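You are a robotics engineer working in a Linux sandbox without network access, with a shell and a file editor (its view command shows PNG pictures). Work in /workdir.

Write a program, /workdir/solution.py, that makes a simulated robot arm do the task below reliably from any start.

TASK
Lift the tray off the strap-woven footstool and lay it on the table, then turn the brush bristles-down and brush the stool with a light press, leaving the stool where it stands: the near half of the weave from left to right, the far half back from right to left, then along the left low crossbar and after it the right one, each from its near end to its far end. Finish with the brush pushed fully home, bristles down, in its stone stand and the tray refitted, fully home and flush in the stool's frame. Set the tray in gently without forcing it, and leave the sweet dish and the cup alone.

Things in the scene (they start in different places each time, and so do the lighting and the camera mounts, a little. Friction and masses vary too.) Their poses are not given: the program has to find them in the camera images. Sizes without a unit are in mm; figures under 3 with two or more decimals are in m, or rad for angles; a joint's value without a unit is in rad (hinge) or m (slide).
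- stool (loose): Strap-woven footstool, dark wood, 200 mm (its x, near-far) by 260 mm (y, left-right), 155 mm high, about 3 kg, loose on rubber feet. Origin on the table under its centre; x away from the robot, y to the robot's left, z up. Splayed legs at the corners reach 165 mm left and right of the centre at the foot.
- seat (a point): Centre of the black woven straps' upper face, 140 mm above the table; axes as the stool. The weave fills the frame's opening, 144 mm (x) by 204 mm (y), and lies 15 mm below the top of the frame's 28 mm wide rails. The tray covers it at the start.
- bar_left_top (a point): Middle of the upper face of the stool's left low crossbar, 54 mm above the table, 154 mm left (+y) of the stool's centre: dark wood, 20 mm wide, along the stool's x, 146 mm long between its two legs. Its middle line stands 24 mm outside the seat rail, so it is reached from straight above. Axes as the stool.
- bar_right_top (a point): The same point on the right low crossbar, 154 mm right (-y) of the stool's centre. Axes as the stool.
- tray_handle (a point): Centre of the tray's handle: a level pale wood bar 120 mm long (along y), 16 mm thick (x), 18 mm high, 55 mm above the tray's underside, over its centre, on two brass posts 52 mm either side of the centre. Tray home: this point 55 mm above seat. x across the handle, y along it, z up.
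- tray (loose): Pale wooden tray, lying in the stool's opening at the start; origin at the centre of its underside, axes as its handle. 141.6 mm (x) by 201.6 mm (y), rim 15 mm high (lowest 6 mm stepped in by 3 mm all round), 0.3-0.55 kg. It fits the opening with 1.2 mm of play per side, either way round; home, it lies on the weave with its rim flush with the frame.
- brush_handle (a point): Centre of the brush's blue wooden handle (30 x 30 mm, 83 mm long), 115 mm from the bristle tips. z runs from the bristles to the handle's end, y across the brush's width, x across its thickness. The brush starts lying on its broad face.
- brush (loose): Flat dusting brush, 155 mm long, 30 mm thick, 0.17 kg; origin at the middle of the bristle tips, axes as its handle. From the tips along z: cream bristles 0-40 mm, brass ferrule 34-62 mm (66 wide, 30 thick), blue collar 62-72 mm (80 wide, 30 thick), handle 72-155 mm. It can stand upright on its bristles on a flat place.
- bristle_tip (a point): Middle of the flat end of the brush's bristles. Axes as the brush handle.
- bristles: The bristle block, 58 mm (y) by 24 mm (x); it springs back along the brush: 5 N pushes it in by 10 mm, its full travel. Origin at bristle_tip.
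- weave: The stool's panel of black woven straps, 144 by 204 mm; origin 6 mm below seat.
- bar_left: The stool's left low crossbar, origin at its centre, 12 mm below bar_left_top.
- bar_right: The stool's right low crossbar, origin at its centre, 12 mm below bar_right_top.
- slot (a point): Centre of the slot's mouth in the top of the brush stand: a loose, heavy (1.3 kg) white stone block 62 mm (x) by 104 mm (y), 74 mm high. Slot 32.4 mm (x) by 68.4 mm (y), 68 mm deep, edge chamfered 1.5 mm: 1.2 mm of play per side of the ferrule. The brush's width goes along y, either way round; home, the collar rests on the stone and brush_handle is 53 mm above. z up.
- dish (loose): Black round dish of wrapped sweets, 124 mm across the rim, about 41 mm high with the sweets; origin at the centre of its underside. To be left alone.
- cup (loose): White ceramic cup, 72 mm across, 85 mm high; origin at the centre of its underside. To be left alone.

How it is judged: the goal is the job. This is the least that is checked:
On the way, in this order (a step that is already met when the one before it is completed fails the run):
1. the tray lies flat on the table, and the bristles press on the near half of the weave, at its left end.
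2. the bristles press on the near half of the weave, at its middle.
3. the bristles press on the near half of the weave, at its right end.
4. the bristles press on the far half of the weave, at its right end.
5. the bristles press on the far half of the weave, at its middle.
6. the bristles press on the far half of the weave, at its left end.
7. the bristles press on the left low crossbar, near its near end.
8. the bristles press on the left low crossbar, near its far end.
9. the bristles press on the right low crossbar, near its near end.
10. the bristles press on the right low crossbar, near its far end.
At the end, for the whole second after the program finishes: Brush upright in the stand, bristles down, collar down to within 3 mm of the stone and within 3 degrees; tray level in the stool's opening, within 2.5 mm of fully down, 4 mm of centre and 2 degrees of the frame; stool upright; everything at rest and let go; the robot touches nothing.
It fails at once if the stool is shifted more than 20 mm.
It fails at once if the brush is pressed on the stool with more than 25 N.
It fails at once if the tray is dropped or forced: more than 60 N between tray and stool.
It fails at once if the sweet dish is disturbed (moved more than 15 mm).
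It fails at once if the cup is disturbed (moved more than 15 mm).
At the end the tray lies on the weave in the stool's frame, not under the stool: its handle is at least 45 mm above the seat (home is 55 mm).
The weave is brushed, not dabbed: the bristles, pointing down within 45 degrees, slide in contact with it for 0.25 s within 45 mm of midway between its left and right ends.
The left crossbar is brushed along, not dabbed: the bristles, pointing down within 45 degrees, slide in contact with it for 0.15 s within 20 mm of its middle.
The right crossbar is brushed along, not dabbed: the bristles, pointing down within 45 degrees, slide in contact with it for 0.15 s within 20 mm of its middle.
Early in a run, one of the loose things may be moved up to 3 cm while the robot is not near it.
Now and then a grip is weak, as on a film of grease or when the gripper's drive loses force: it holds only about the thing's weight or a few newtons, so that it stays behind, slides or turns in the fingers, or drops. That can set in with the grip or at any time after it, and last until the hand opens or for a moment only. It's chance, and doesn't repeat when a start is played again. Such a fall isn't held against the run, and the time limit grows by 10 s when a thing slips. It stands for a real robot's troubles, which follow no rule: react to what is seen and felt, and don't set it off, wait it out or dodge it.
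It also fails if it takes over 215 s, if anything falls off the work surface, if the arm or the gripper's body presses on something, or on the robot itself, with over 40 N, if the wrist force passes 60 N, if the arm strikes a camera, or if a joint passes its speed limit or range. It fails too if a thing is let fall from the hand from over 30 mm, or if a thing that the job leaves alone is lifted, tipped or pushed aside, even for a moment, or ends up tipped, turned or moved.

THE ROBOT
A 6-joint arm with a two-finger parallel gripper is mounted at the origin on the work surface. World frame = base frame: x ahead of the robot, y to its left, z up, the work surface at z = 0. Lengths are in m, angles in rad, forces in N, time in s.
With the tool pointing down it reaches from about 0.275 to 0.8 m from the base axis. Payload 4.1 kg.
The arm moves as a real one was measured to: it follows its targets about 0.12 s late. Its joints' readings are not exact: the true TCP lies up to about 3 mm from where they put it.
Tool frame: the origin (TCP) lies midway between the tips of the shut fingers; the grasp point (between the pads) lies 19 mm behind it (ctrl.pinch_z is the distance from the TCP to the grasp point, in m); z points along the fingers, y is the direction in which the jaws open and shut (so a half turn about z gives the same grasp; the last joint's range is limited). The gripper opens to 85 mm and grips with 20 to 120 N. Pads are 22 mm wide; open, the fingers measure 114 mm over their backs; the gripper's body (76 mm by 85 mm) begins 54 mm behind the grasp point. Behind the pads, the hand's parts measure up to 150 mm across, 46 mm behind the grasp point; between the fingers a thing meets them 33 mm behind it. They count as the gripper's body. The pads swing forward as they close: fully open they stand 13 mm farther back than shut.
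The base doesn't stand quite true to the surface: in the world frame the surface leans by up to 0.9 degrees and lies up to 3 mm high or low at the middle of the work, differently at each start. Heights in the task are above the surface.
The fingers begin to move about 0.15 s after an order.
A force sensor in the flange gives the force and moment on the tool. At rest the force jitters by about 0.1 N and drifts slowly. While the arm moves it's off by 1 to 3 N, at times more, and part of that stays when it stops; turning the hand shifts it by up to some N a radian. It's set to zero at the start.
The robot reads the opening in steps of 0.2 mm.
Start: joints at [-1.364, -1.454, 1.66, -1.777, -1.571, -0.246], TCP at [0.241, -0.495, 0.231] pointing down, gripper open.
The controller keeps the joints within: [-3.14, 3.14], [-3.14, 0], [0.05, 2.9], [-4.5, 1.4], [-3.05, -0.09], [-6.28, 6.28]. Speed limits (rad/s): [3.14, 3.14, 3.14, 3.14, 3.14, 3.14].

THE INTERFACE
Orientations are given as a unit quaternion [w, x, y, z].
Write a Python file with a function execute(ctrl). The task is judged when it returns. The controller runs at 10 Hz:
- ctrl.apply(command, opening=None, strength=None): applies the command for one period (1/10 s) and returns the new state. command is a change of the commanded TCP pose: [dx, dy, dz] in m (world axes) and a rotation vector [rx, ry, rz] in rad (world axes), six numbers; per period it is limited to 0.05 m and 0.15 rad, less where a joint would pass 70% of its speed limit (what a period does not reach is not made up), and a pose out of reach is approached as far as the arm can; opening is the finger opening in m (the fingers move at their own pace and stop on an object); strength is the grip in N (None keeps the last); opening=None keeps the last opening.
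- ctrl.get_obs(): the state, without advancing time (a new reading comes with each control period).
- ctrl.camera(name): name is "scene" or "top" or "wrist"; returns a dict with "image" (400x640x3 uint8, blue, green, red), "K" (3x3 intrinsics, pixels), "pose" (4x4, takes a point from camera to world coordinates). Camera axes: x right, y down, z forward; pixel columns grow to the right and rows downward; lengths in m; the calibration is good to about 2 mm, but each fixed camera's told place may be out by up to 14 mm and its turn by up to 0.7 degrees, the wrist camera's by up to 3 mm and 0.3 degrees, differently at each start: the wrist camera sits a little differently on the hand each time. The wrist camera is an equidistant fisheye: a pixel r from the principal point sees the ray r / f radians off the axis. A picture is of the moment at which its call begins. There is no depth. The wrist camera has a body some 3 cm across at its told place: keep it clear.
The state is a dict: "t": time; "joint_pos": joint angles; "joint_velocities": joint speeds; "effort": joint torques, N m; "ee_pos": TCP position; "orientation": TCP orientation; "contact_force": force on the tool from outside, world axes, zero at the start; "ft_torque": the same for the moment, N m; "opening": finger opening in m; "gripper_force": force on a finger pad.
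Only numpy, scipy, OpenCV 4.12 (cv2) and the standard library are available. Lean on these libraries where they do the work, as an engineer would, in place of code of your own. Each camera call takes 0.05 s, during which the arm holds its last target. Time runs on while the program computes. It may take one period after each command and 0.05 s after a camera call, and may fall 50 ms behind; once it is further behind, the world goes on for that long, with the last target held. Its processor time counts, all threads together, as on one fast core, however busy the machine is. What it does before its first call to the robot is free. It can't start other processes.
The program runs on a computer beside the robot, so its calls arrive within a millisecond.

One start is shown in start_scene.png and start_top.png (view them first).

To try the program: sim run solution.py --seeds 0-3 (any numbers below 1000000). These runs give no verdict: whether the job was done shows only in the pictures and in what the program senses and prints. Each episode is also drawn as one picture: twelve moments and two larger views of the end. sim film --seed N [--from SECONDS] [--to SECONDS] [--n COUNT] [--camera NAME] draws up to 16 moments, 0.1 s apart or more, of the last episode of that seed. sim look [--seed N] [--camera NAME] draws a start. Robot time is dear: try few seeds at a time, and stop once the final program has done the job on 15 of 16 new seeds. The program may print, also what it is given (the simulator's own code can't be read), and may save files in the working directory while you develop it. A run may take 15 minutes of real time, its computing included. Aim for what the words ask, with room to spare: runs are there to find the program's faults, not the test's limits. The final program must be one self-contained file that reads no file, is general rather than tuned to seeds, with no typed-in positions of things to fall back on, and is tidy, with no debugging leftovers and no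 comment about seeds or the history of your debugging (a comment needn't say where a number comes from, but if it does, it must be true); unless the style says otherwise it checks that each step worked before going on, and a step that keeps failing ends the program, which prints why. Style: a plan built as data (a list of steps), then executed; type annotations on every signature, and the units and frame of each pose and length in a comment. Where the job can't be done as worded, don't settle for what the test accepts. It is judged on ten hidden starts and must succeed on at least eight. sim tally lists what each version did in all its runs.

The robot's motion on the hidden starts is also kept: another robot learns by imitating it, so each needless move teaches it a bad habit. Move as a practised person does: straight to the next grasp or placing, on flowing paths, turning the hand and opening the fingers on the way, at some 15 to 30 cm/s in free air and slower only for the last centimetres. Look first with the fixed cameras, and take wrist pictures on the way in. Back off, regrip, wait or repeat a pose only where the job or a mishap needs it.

View /workdir/start_scene.png

View /workdir/start_top.png

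```bash
cd /workdir; ls -la; sim --help; sim run --help; sim look --help; sim film --help; nproc; python3 -c "import cv2,scipy,sys;print(cv2.__version__,scipy.__version__,sys.version)"; pip list 2>/dev/null
```

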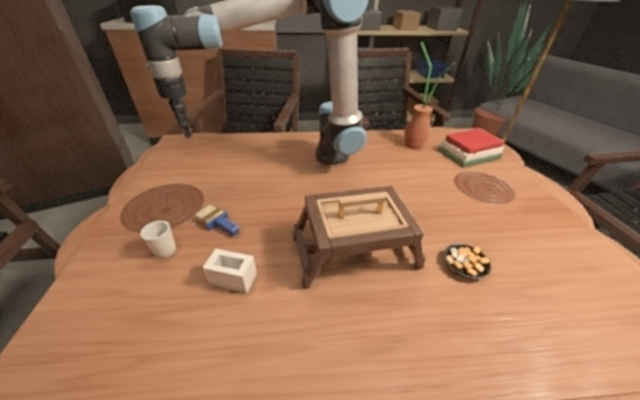

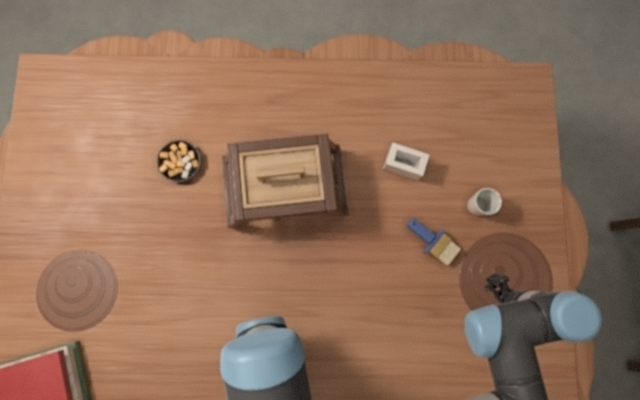

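```text
total 624
drwxr-xr-x  3 agent agent   4096 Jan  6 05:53 .
drwxr-xr-x 23 root  root    4096 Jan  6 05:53 ..
drwxr-xr-x  2 agent agent   4096 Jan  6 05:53 pics
-rw-r--r--  1 agent agent 322733 Jan  1  1970 start_scene.png
-rw-r--r--  1 agent agent 299948 Jan  1  1970 start_top.png
usage: sim [-h] {run,look,film,tally} ...

positional arguments:
  {run,look,film,tally}

options:
  -h, --help            show this help message and exit
usage: sim run [-h] [--seeds SEEDS] [--film] program

positional arguments:
  program

options:
  -h, --help     show this help message and exit
  --seeds SEEDS
  --film
usage: sim look [-h] [--seed SEED] [--camera CAMERA]

options:
  -h, --help       show this help message and exit
  --seed SEED
  --camera CAMERA
usage: sim film [-h] [--seed SEED] [--from START] [--to STOP] [--n N]
                [--camera CAMERA]

options:
  -h, --help       show this help message and exit
  --seed SEED
  --from START
  --to STOP
  --n N
  --camera CAMERA
4
4.12.0 1.16.1 3.13.15 (main, Aug  5 2026, 12:25:43) [GCC 15.3.0]
```

```bash
cd /workdir; for s in 0 1 2; do sim look --seed $s; done; sim look --seed 0 --camera wrist; sim look --seed 0 --camera top; ls -la pics; sim tally
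```

```text
picture: /workdir/pics/look_1.png
picture: /workdir/pics/look_2.png
picture: /workdir/pics/look_3.png
picture: /workdir/pics/look_4.png
picture: /workdir/pics/look_5.png
total 1600
drwxr-xr-x 2 agent agent   4096 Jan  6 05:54 .
drwxr-xr-x 3 agent agent   4096 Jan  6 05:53 ..
-rw-r--r-- 1 agent agent 324059 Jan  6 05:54 look_1.png
-rw-r--r-- 1 agent agent 313651 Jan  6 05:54 look_2.png
-rw-r--r-- 1 agent agent 326534 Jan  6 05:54 look_3.png
-rw-r--r-- 1 agent agent 346184 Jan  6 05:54 look_4.png
-rw-r--r-- 1 agent agent 308838 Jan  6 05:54 look_5.png
no runs yet
```

```bash
cd /workdir; mkdir -p dev data; cat > dev/grab.py <<'E'
import numpy as np, pickle, os, time
def execute(ctrl):
    o=ctrl.get_obs()
    d={n:ctrl.camera(n) for n in ("scene","top","wrist")}
    d['top2']=ctrl.camera('top')
    d['obs']=o
    k=len(os.listdir('/workdir/data'))
    pickle.dump(d,open('/workdir/data/start_%02d.pkl'%k,'wb'))
    np.set_printoptions(precision=4,suppress=True)
    if k==0:
        print(o, ctrl.pinch_z, [a for a in dir(ctrl) if not a.startswith('_')])
        for n in ("scene","top","wrist"): print(n,{a:b for a,b in d[n].items() if a!='image'})
E
sim run dev/grab.py --seeds 0-0; ls data pics
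```

View /workdir/pics/look_4.png

```text
seed 0: ran (1.5 s)
  peaks (forces smoothed over 0.04 s; joint_speed as a share of its limit): {'wrist_N': 0.03, 'joint_speed': 0.0}
  printed:
    {'t': 0.0, 'joint_pos': array([-1.3641, -1.4535,  1.66  , -1.7773, -1.5708, -0.2461]), 'joint_velocities': array([ 0.0007, -0.0006, -0.0019,  0.0003, -0.0017,  0.    ]), 'effort': array([ -0.1378, -27.4284, -22.7338,  -2.5673,  -0.0104,   0.0147]), 'ee_pos': array([ 0.2406, -0.4945,  0.2313]), 'orientation': array([-0.    ,  0.8478, -0.5303, -0.    ]), 'contact_force': array([0., 0., 0.]), 'ft_torque': array([-0.0001, -0.0011,  0.0007]), 'gripper_force': 0.0, 'opening': 0.085314} 0.0187 ['MotionError', 'apply', 'camera', 'get_obs', 'pinch_z']
    scene {'K': array([[282.4399,   0.    , 318.9363],
           [  0.    , 282.4399, 202.7668],
           [  0.    ,   0.    ,   1.    ]]), 'pose': array([[ 0.0976,  0.6295, -0.7708,  1.0846],
           [ 0.995 , -0.0464,  0.0881, -0.1902],
           [ 0.0197, -0.7756, -0.6309,  0.6413],
           [ 0.    ,  0.    ,  0.    ,  1.    ]])}
    top {'K': array([[448.438 ,   0.    , 323.3969],
           [  0.    , 448.438 , 200.8961],
           [  0.    ,   0.    ,   1.    ]]), 'pose': array([[ 0.0053, -0.9895,  0.1446,  0.3137],
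           [-0.9999, -0.004 ,  0.0094, -0.1252],
           [-0.0088, -0.1446, -0.9894,  1.2819],
           [ 0.    ,  0.    ,  0.    ,  1.    ]])}
    wrist {'K': array([[309.7069,   0.    , 323.1466],
           [  0.    , 309.7069, 206.2323],
           [  0.    ,   0.    ,   1.    ]]), 'pose': array([[-0.8986, -0.4218, -0.1208,  0.277 ],
           [-0.4388,  0.8643,  0.246 , -0.556 ],
           [ 0.0006,  0.2741, -0.9617,  0.3734],
           [ 0.    ,  0.    ,  0.    ,  1.    ]])}
1 run
data:
start_00.pkl

pics:
look_1.png
look_2.png
look_3.png
look_4.png
look_5.png
```

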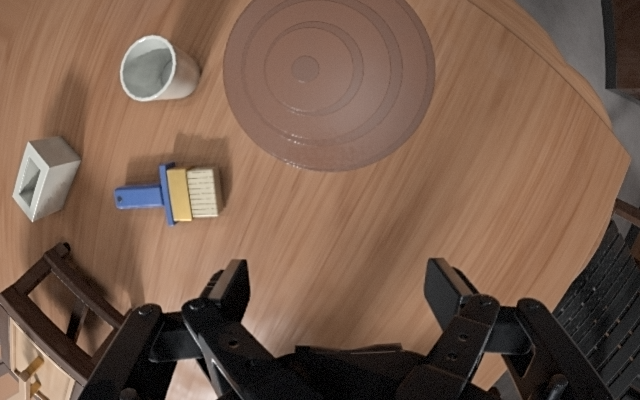

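```bash
cd /workdir; for s in $(seq 1 15); do sim run dev/grab.py --seeds $s-$s >/dev/null; done; cat > dev/sheet.py <<'E'
import pickle,cv2,numpy as np,glob
fs=sorted(glob.glob('data/start_*.pkl'))
D=[pickle.load(open(f,'rb')) for f in fs]
np.set_printoptions(precision=3,suppress=True,linewidth=200)
for n in ('top','scene'):
    ims=[d[n]['image'] for d in D]
    for h in range(2):
        cv2.imwrite(f'pics/sheet_{n}{h}.png',np.vstack([np.hstack(ims[h*8+i*3:min(h*8+i*3+3,h*8+8)]+([np.zeros_like(ims[0])] if i==2 else [])) for i in range(3)]))
    for d in D: print(n,d[n]['K'][[0,0,1],[0,2,2]],d[n]['pose'][:3,3],d[n]['pose'][:3,2])
from scipy.spatial.transform import Rotation as R
for d in D:
    o=d['obs'];T=np.eye(4);T[:3,:3]=R.from_quat(o['orientation'],scalar_first=True).as_matrix();T[:3,3]=o['ee_pos']
    H=np.linalg.inv(T)@d['wrist']['pose'];print(d['wrist']['K'][[0,0,1],[0,2,2]],H[:3,3],H[:3,2],H[:3,0],o['ee_pos'])
E
python3 dev/sheet.py
```

View /workdir/pics/sheet_top0.png

View /workdir/pics/sheet_top1.png

View /workdir/pics/sheet_scene0.png

```text
top [448.438 323.397 200.896] [ 0.314 -0.125  1.282] [ 0.145  0.009 -0.989]
top [448.438 323.397 200.896] [ 0.318 -0.09   1.257] [ 0.138 -0.019 -0.99 ]
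top [448.438 323.397 200.896] [ 0.304 -0.136  1.264] [ 0.15   0.043 -0.988]
top [448.438 323.397 200.896] [ 0.317 -0.133  1.291] [ 0.119  0.008 -0.993]
top [448.438 323.397 200.896] [ 0.331 -0.116  1.279] [ 0.135 -0.003 -0.991]
top [448.438 323.397 200.896] [ 0.311 -0.13   1.284] [ 0.137  0.005 -0.991]
top [448.438 323.397 200.896] [ 0.313 -0.111  1.262] [ 0.157 -0.012 -0.988]
top [448.438 323.397 200.896] [ 0.278 -0.131  1.265] [ 0.177  0.03  -0.984]
top [448.438 323.397 200.896] [ 0.314 -0.102  1.296] [ 0.141 -0.01  -0.99 ]
top [448.438 323.397 200.896] [ 0.34  -0.108  1.276] [ 0.141  0.011 -0.99 ]
top [448.438 323.397 200.896] [ 0.317 -0.133  1.28 ] [ 0.14   0.041 -0.989]
top [448.438 323.397 200.896] [ 0.308 -0.108  1.291] [ 0.117  0.009 -0.993]
top [448.438 323.397 200.896] [ 0.299 -0.092  1.26 ] [ 0.144 -0.001 -0.99 ]
top [448.438 323.397 200.896] [ 0.342 -0.106  1.292] [ 0.118  0.011 -0.993]
top [448.438 323.397 200.896] [ 0.326 -0.085  1.267] [ 0.144  0.002 -0.99 ]
top [448.438 323.397 200.896] [ 0.338 -0.141  1.285] [ 0.133  0.026 -0.991]
scene [282.44  318.936 202.767] [ 1.085 -0.19   0.641] [-0.771  0.088 -0.631]
scene [282.44  318.936 202.767] [ 1.08  -0.161  0.625] [-0.749  0.052 -0.66 ]
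scene [282.44  318.936 202.767] [ 1.053 -0.159  0.626] [-0.762  0.083 -0.642]
scene [282.44  318.936 202.767] [ 1.065 -0.152  0.632] [-0.766  0.041 -0.642]
scene [282.44  318.936 202.767] [ 1.104 -0.161  0.627] [-0.813  0.051 -0.58 ]
scene [282.44  318.936 202.767] [ 1.101 -0.168  0.63 ] [-0.785  0.053 -0.618]
scene [282.44  318.936 202.767] [ 1.095 -0.152  0.639] [-0.776  0.048 -0.629]
scene [282.44  318.936 202.767] [ 1.051 -0.178  0.615] [-0.761  0.085 -0.643]
scene [282.44  318.936 202.767] [ 1.091 -0.141  0.624] [-0.777  0.023 -0.629]
scene [282.44  318.936 202.767] [ 1.057 -0.157  0.633] [-0.771  0.091 -0.63 ]
scene [282.44  318.936 202.767] [ 1.101 -0.168  0.61 ] [-0.785  0.066 -0.616]
scene [282.44  318.936 202.767] [ 1.061 -0.164  0.644] [-0.743  0.073 -0.665]
scene [282.44  318.936 202.767] [ 1.087 -0.143  0.62 ] [-0.776  0.061 -0.628]
scene [282.44  318.936 202.767] [ 1.058 -0.149  0.607] [-0.774  0.069 -0.629]
scene [282.44  318.936 202.767] [ 1.052 -0.136  0.652] [-0.743  0.054 -0.667]
scene [282.44  318.936 202.767] [ 1.062 -0.18   0.599] [-0.786  0.105 -0.61 ]
[309.707 323.147 206.232] [ 0.071 -0.006 -0.142] [-0.274  0.001  0.962] [ 0.001  1.    -0.001] [ 0.241 -0.495  0.231]
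[309.707 323.147 206.232] [ 0.071 -0.006 -0.142] [-0.274  0.001  0.962] [ 0.001  1.    -0.001] [ 0.241 -0.495  0.231]
[309.707 323.147 206.232] [ 0.071 -0.006 -0.142] [-0.274  0.001  0.962] [ 0.001  1.    -0.001] [ 0.241 -0.495  0.231]
[309.707 323.147 206.232] [ 0.071 -0.006 -0.142] [-0.274  0.001  0.962] [ 0.001  1.    -0.001] [ 0.241 -0.495  0.231]
[309.707 323.147 206.232] [ 0.071 -0.006 -0.142] [-0.274  0.001  0.962] [ 0.001  1.    -0.001] [ 0.241 -0.495  0.231]
[309.707 323.147 206.232] [ 0.071 -0.006 -0.142] [-0.274  0.001  0.962] [ 0.001  1.    -0.001] [ 0.241 -0.495  0.231]
[309.707 323.147 206.232] [ 0.071 -0.006 -0.142] [-0.274  0.001  0.962] [ 0.001  1.    -0.001] [ 0.241 -0.495  0.231]
[309.707 323.147 206.232] [ 0.071 -0.006 -0.142] [-0.274  0.001  0.962] [ 0.001  1.    -0.001] [ 0.241 -0.495  0.231]
[309.707 323.147 206.232] [ 0.071 -0.006 -0.142] [-0.274  0.001  0.962] [ 0.001  1.    -0.001] [ 0.241 -0.495  0.231]
[309.707 323.147 206.232] [ 0.071 -0.006 -0.142] [-0.274  0.001  0.962] [ 0.001  1.    -0.001] [ 0.241 -0.495  0.231]
[309.707 323.147 206.232] [ 0.071 -0.006 -0.142] [-0.274  0.001  0.962] [ 0.001  1.    -0.001] [ 0.241 -0.495  0.231]
[309.707 323.147 206.232] [ 0.071 -0.006 -0.142] [-0.274  0.001  0.962] [ 0.001  1.    -0.001] [ 0.241 -0.495  0.231]
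[309.707 323.147 206.232] [ 0.071 -0.006 -0.142] [-0.274  0.001  0.962] [ 0.001  1.    -0.001] [ 0.241 -0.495  0.231]
[309.707 323.147 206.232] [ 0.071 -0.006 -0.142] [-0.274  0.001  0.962] [ 0.001  1.    -0.001] [ 0.241 -0.495  0.231]
[309.707 323.147 206.232] [ 0.071 -0.006 -0.142] [-0.274  0.001  0.962] [ 0.001  1.    -0.001] [ 0.241 -0.495  0.231]
[309.707 323.147 206.232] [ 0.071 -0.006 -0.142] [-0.274  0.001  0.962] [ 0.001  1.    -0.001] [ 0.241 -0.495  0.231]
```

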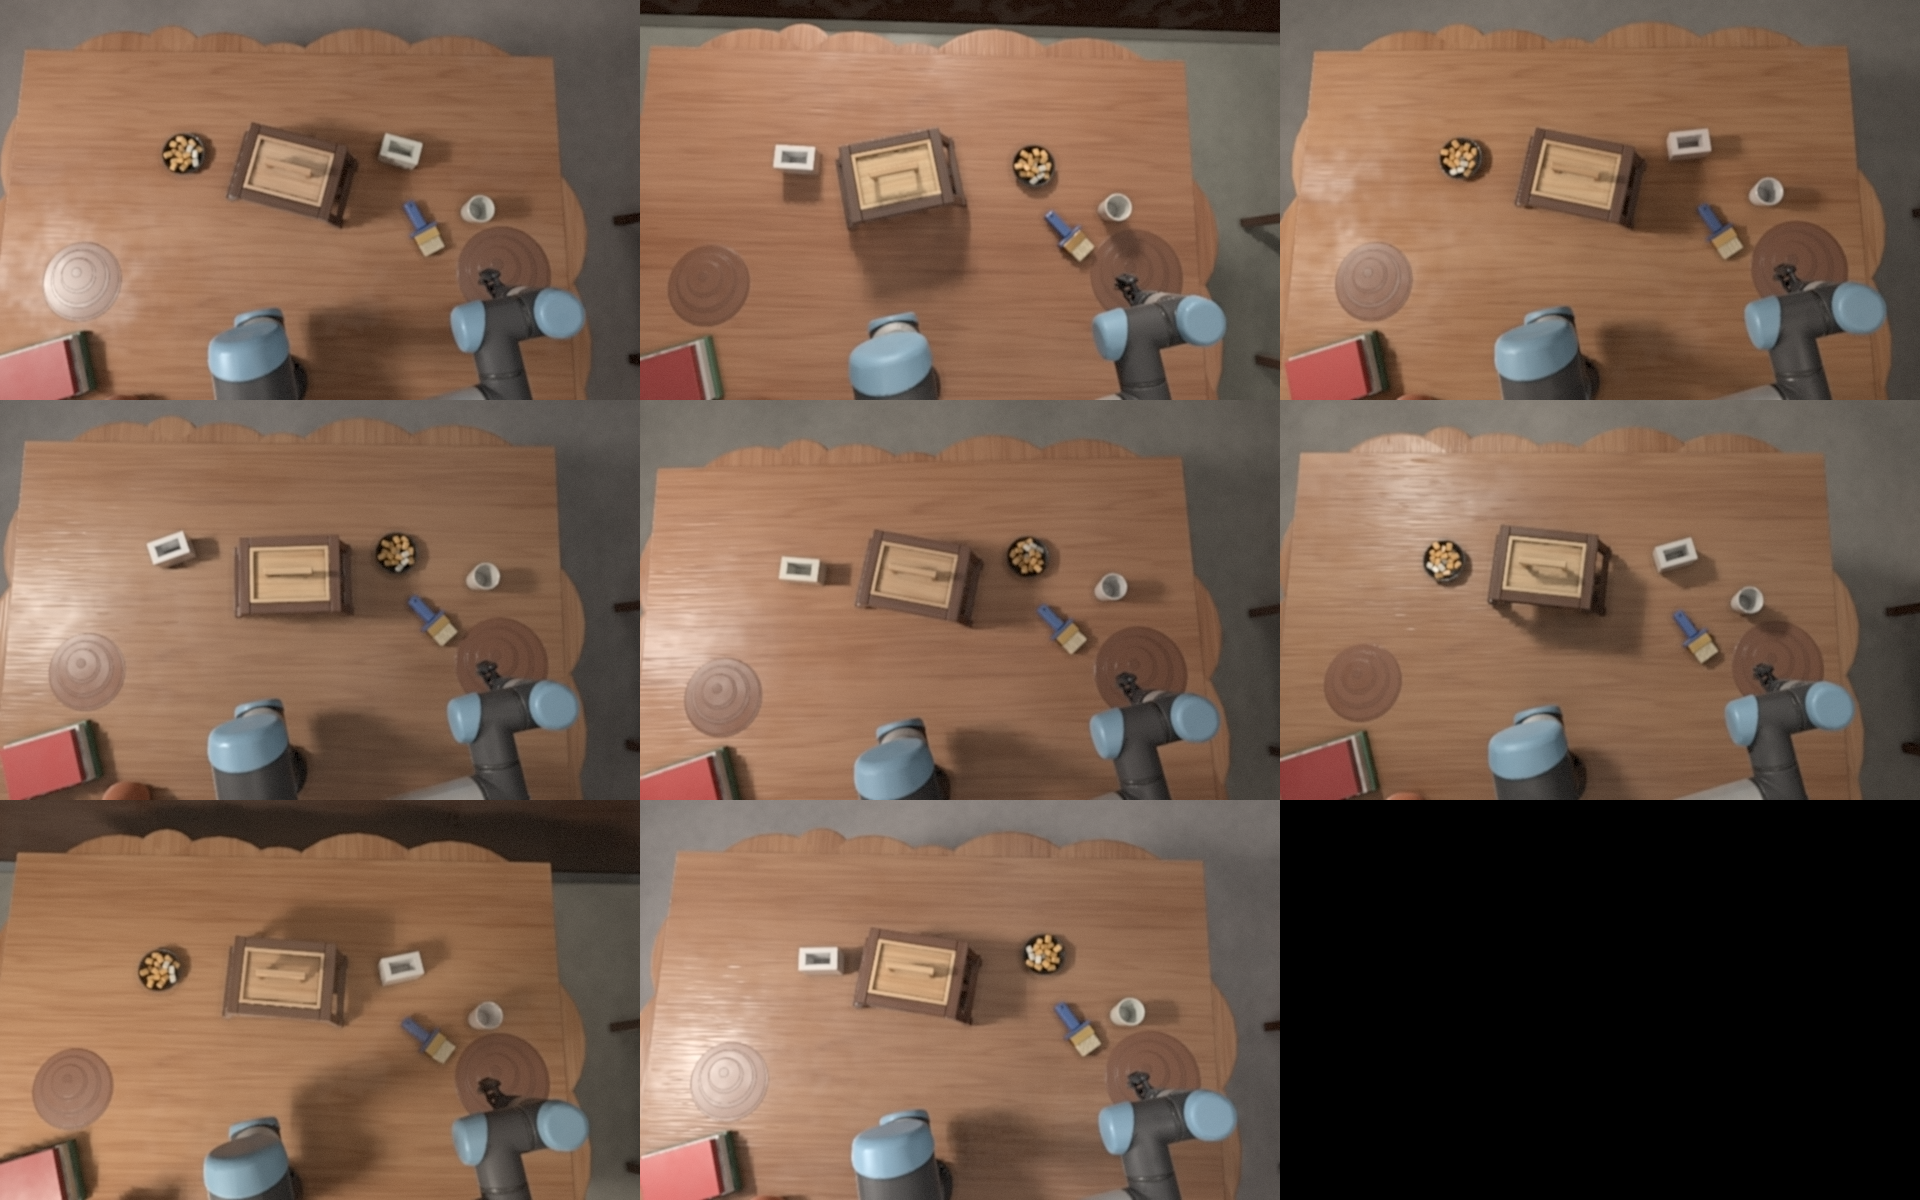

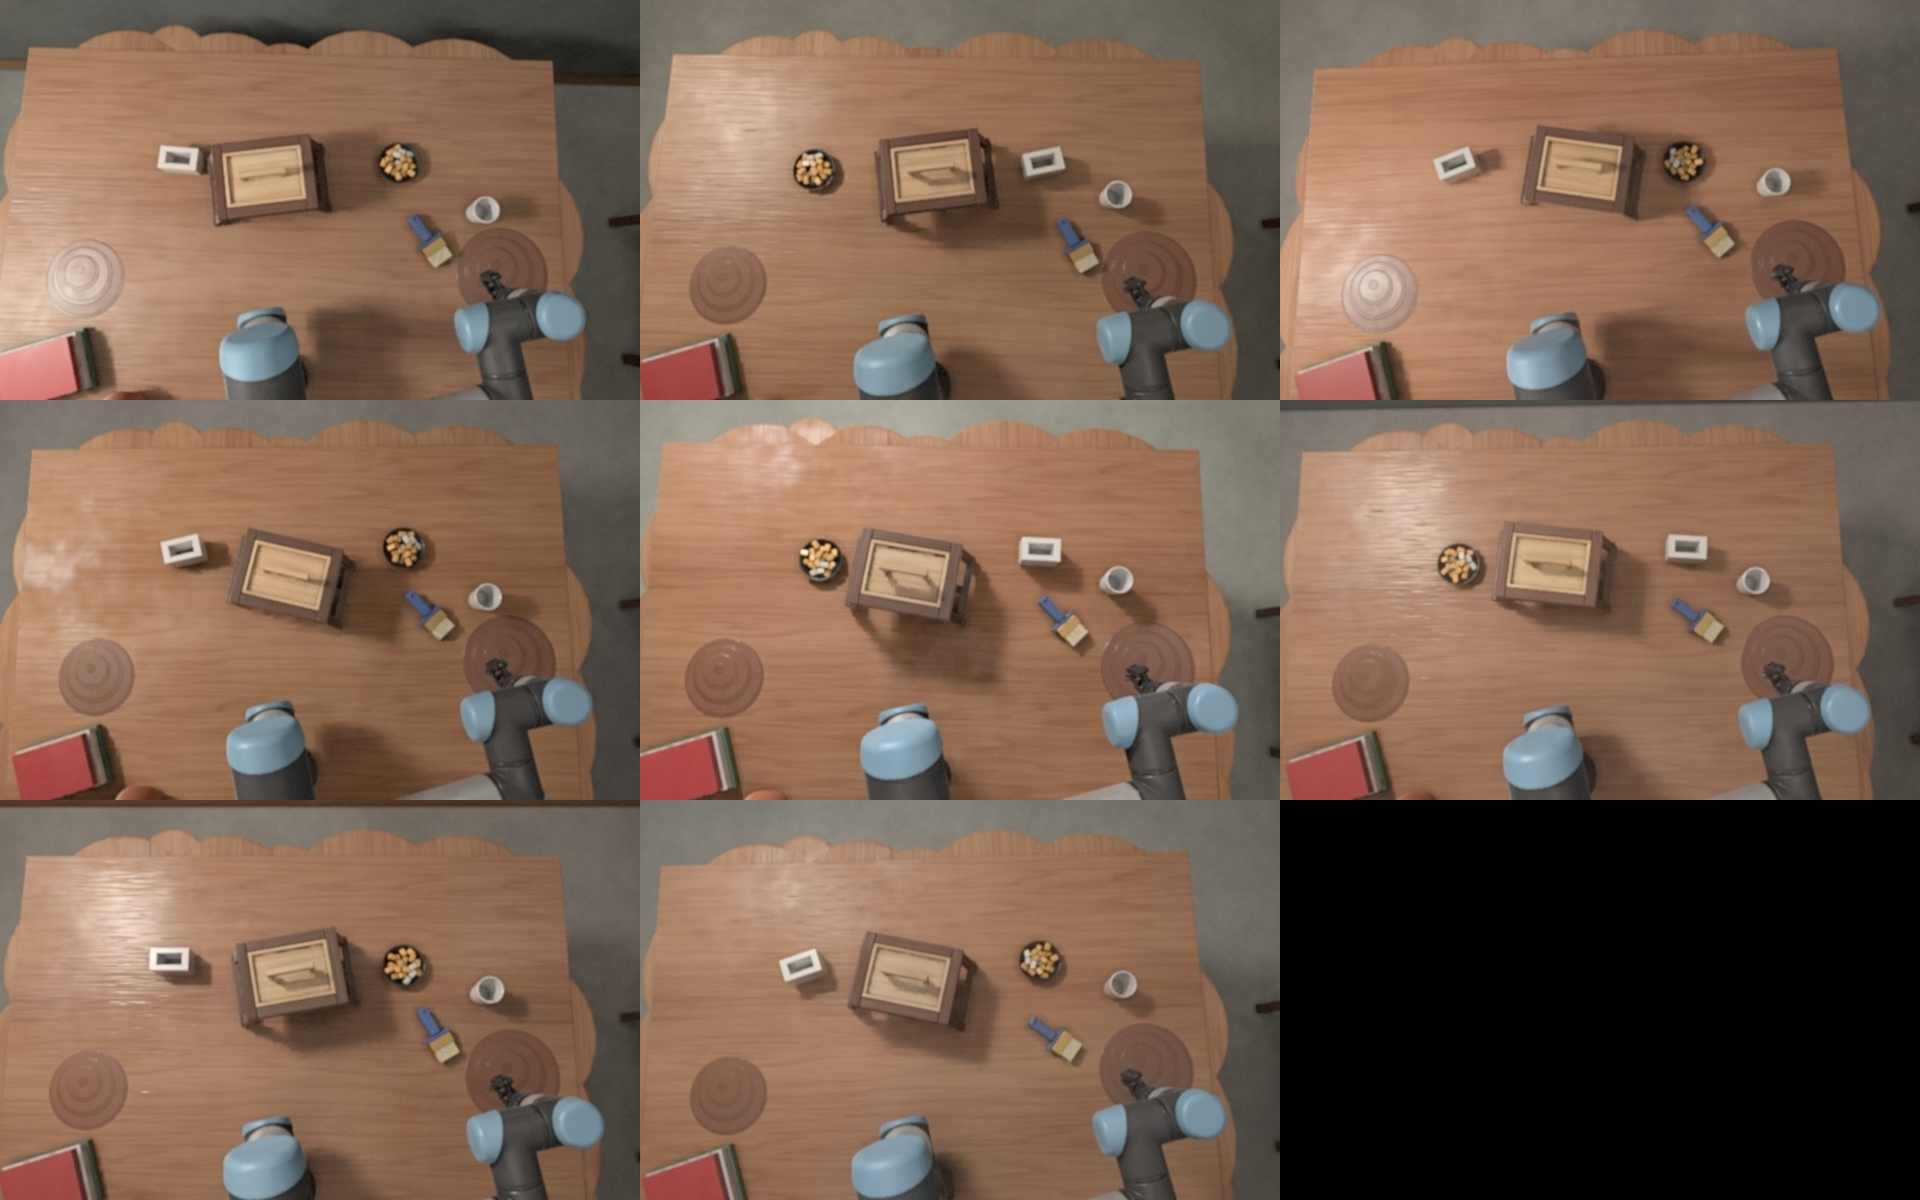

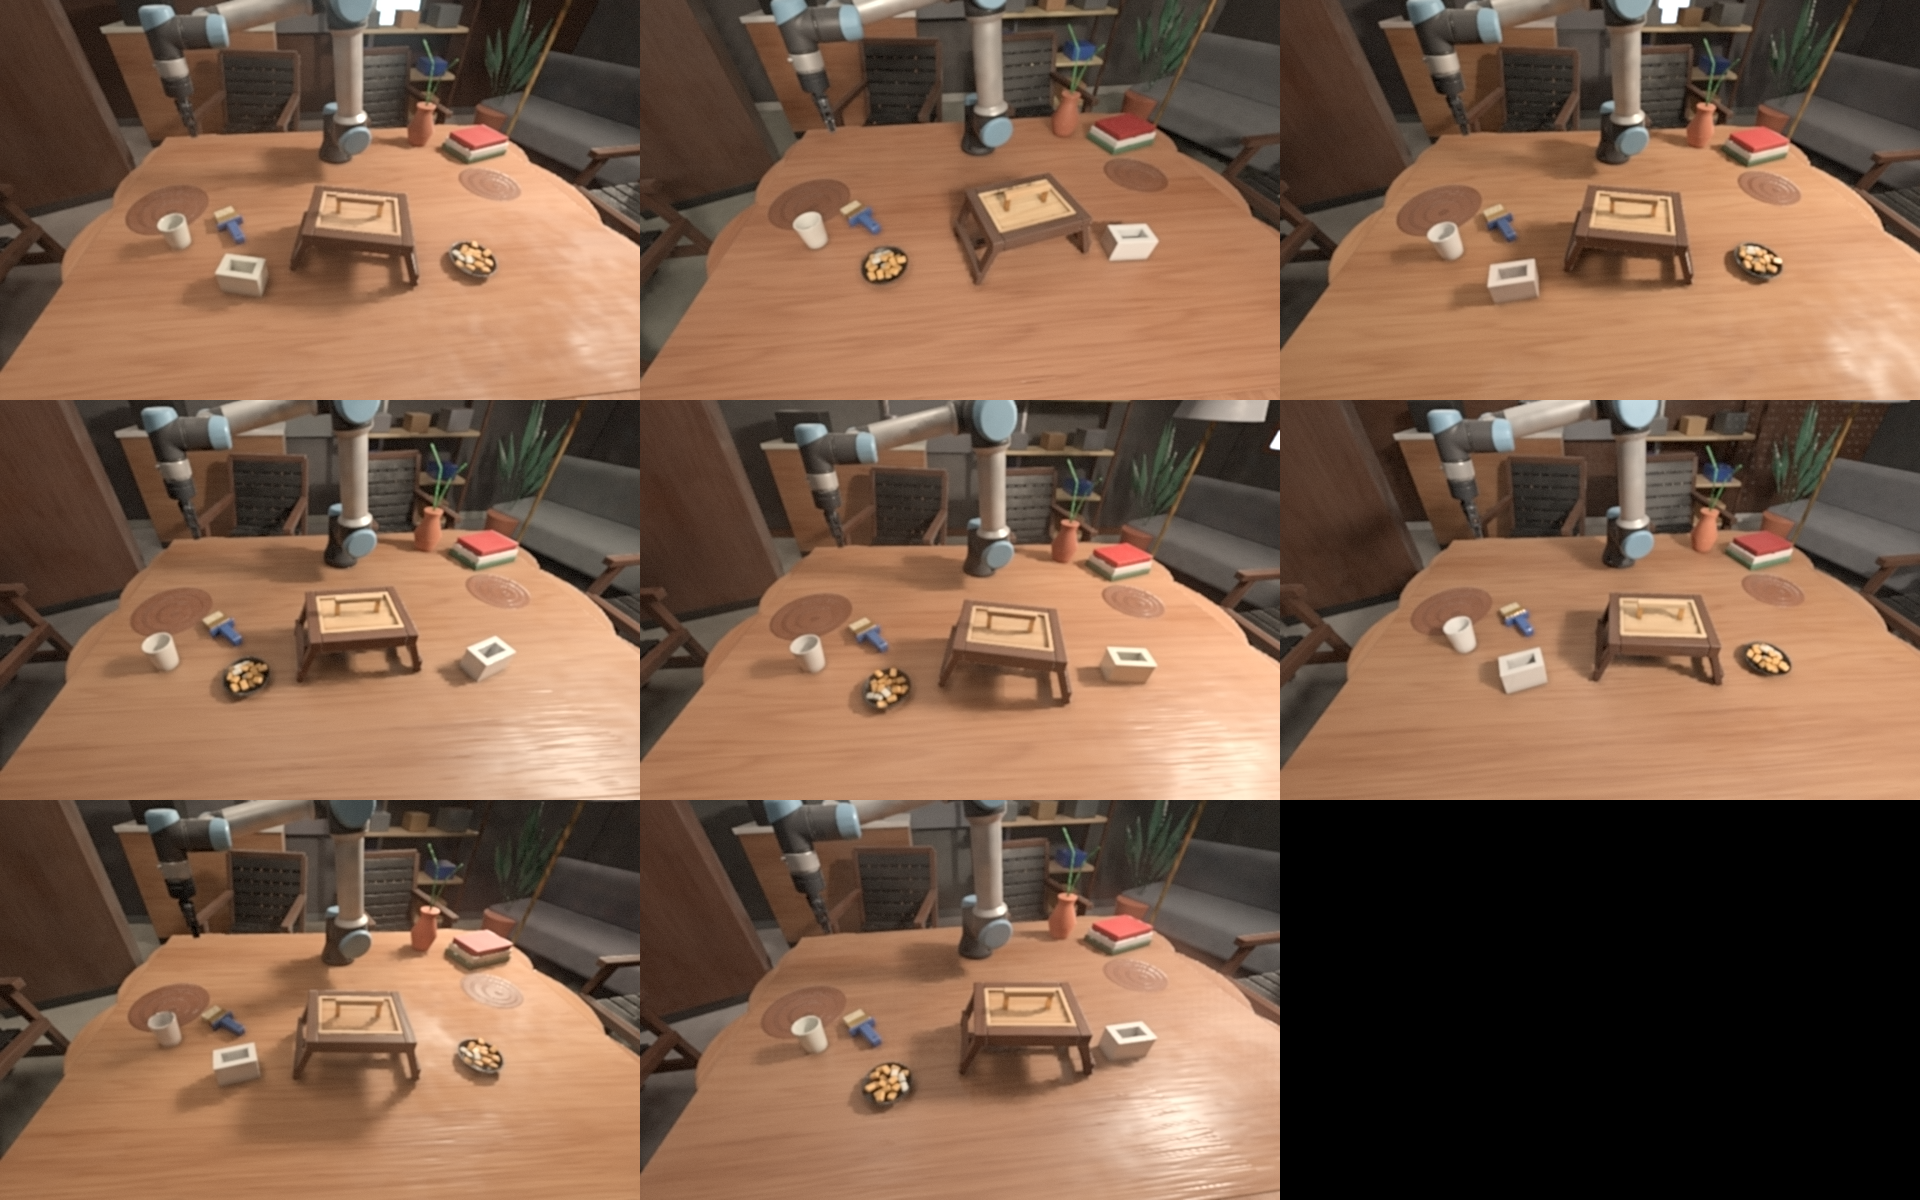

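```bash
cd /workdir; cat > dev/z.py <<'E'
import pickle,cv2,numpy as np,glob
fs=sorted(glob.glob('data/start_*.pkl'))
D=[pickle.load(open(f,'rb')) for f in fs]
a=cv2.resize(D[1]['scene']['image'][160:300,140:540],None,fx=4,fy=4,interpolation=cv2.INTER_CUBIC)
b=cv2.resize(D[0]['top']['image'][110:270,130:530],None,fx=4,fy=4,interpolation=cv2.INTER_CUBIC)
cv2.imwrite('pics/z.png',np.vstack([a,b]))
cv2.imwrite('pics/w.png',np.vstack([np.hstack([D[i*3+j]['wrist']['image'] for j in range(3)]) for i in range(3)]))
E
python3 dev/z.py
```

View /workdir/pics/z.png

View /workdir/pics/w.png

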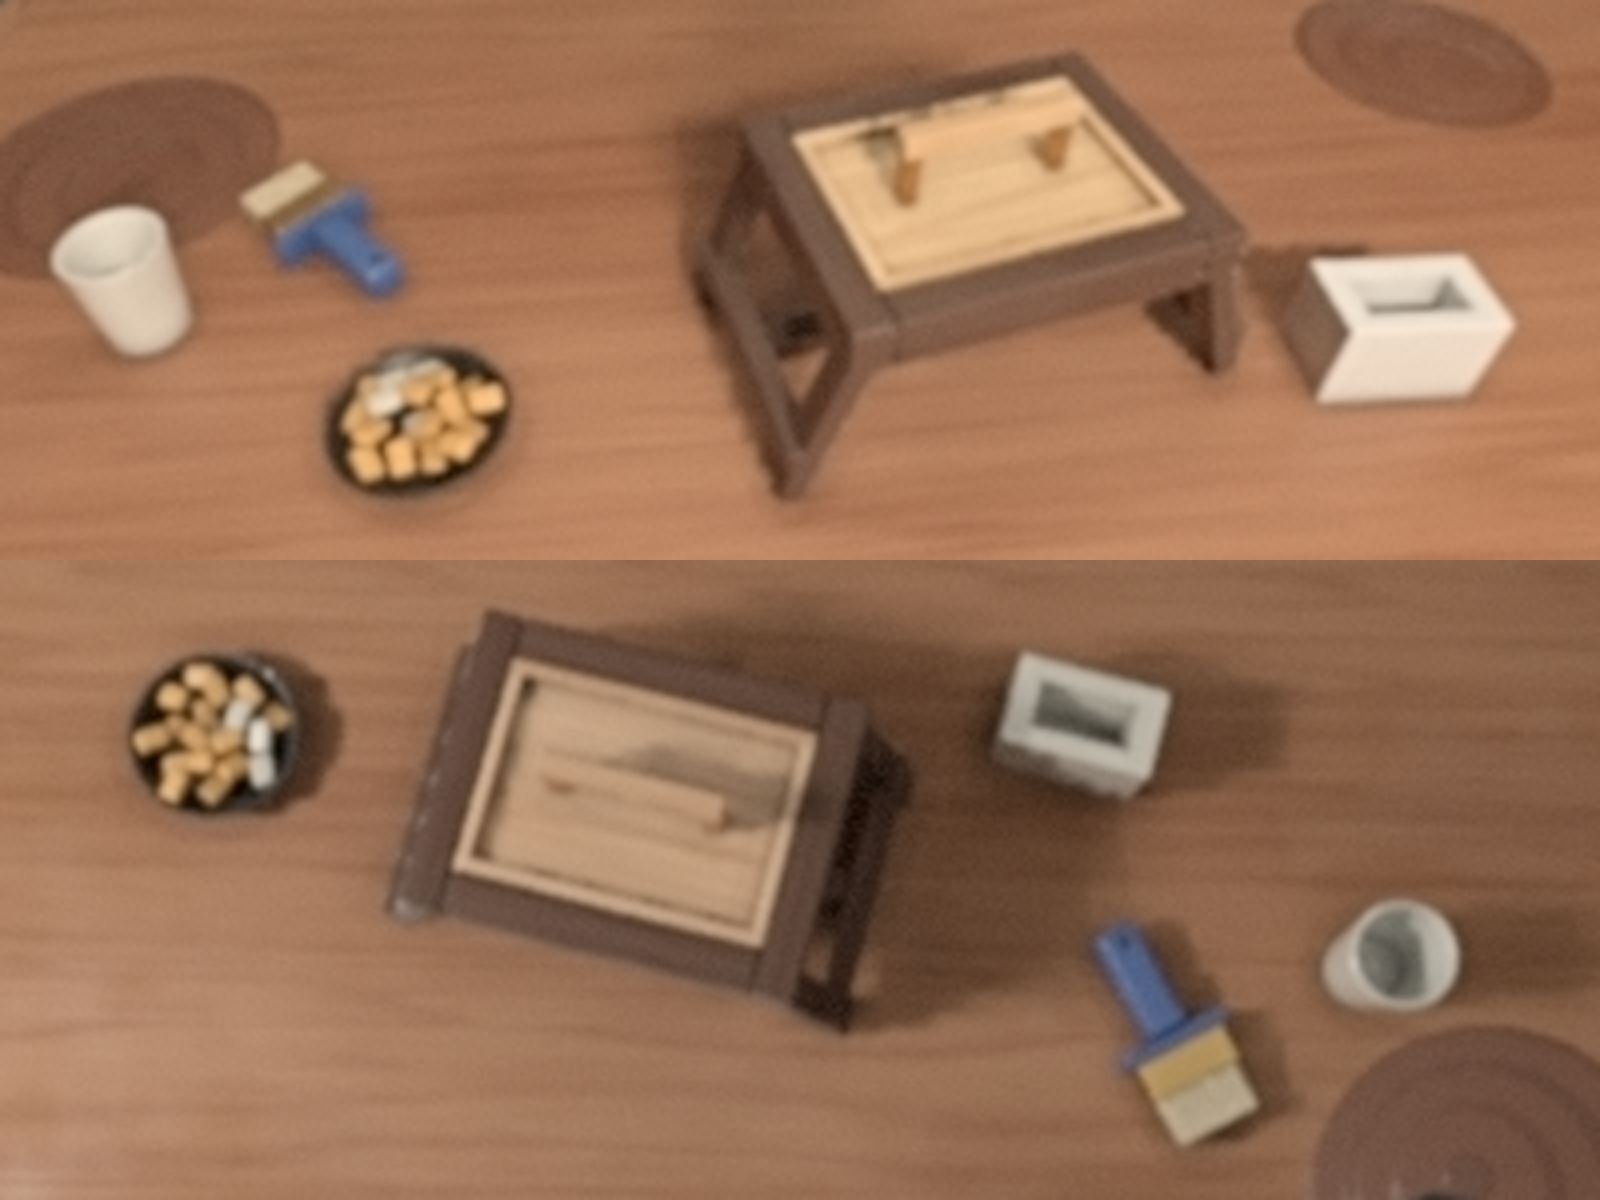

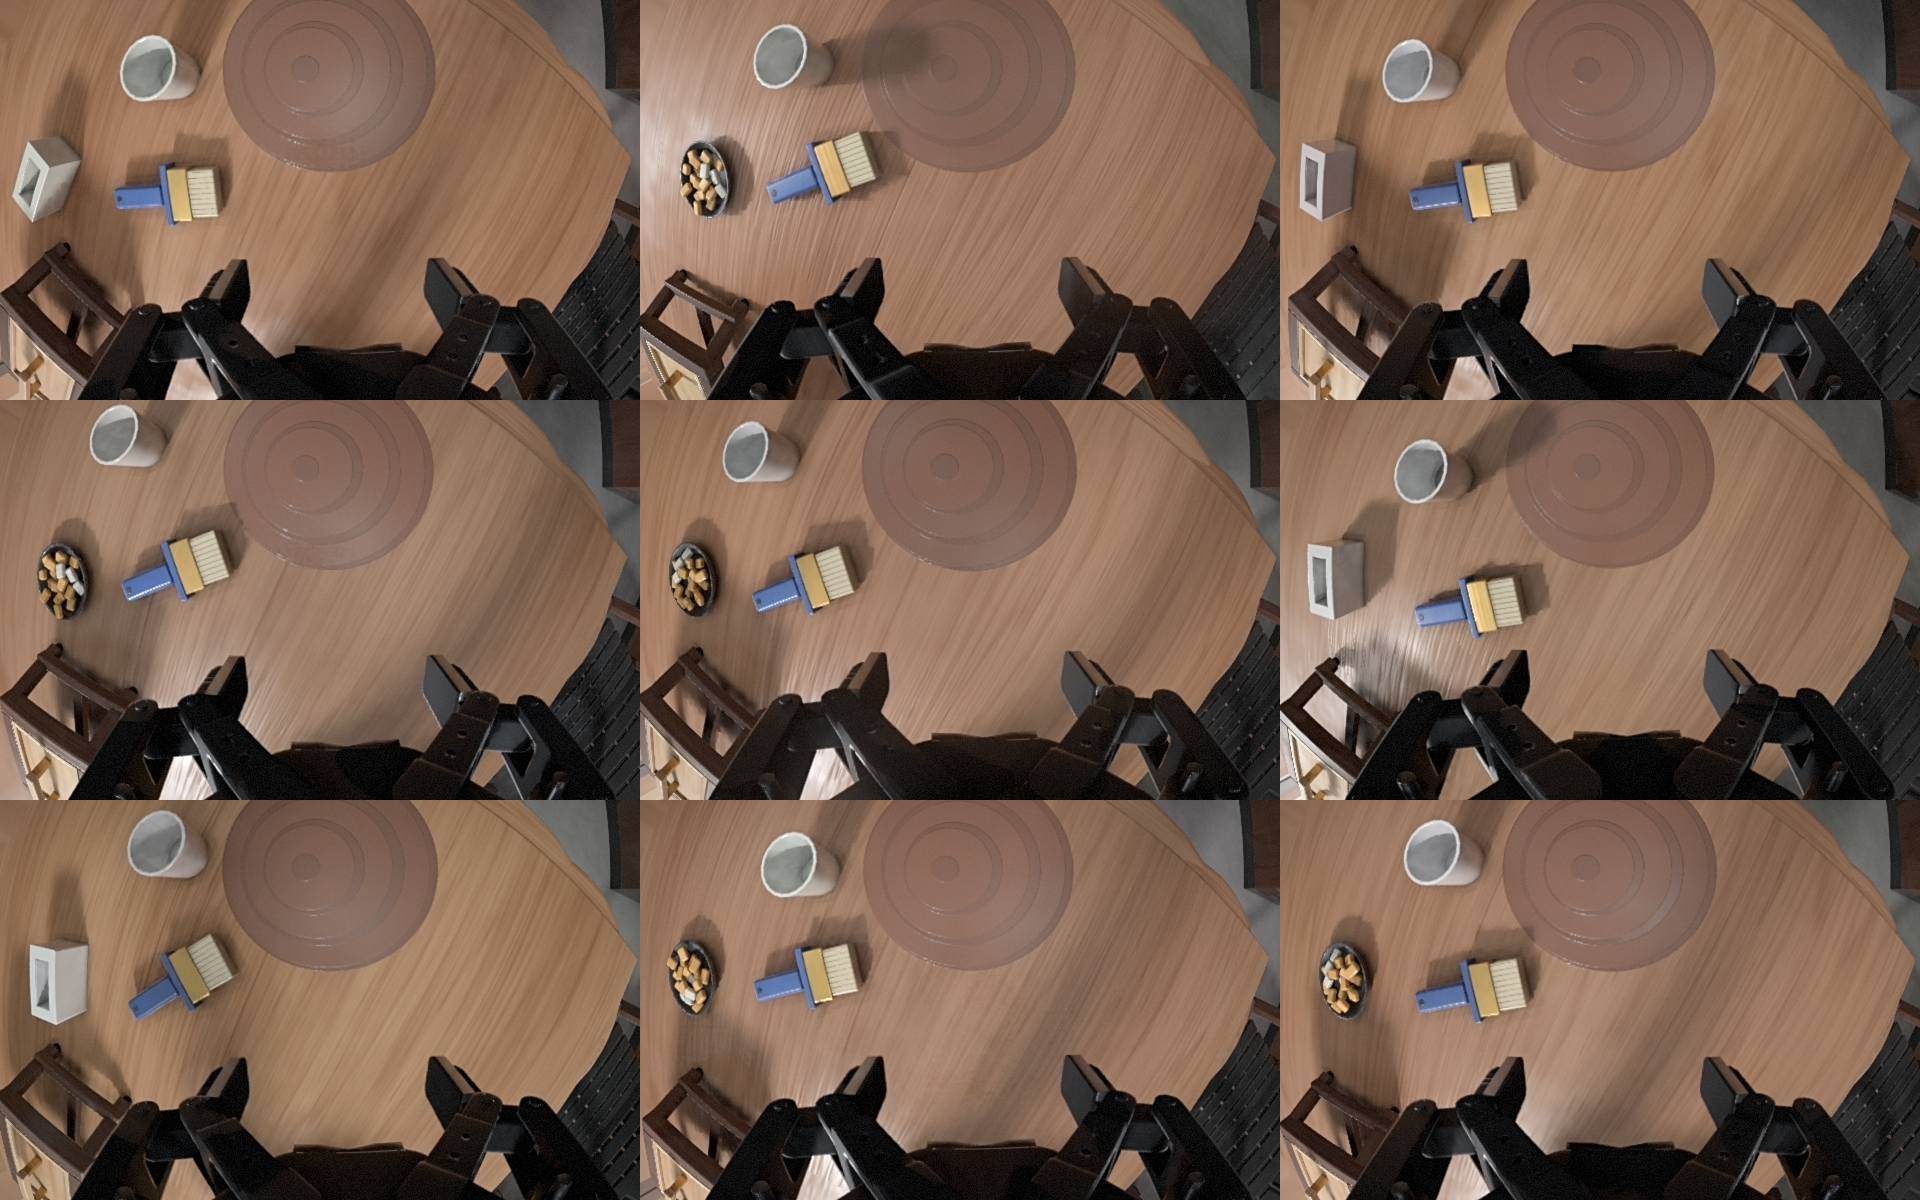

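```bash
cd /workdir; cat > dev/c.py <<'E'
import pickle,cv2,numpy as np,glob
fs=sorted(glob.glob('data/start_*.pkl'))
D=[pickle.load(open(f,'rb')) for f in fs]
rows=[]
for k,n in ((0,'top'),(13,'top'),(6,'top'),(1,'scene'),(5,'wrist')):
    im=D[k][n]['image'][60:320]
    f=np.log(cv2.GaussianBlur(im.astype(np.float32),(0,0),0.8)+8)
    u=f[...,2]-f[...,1]; v=f[...,1]-f[...,0]
    cm=lambda x,a,b:cv2.applyColorMap(np.clip((x-a)/(b-a)*255,0,255).astype(np.uint8),cv2.COLORMAP_TURBO)
    rows.append(np.hstack([cm(u,-.1,.5),cm(v,-.1,.6),cm(v-u,-.25,.25)]))
cv2.imwrite('pics/z.png',np.vstack(rows))
E
python3 dev/c.py
```

View /workdir/pics/z.png

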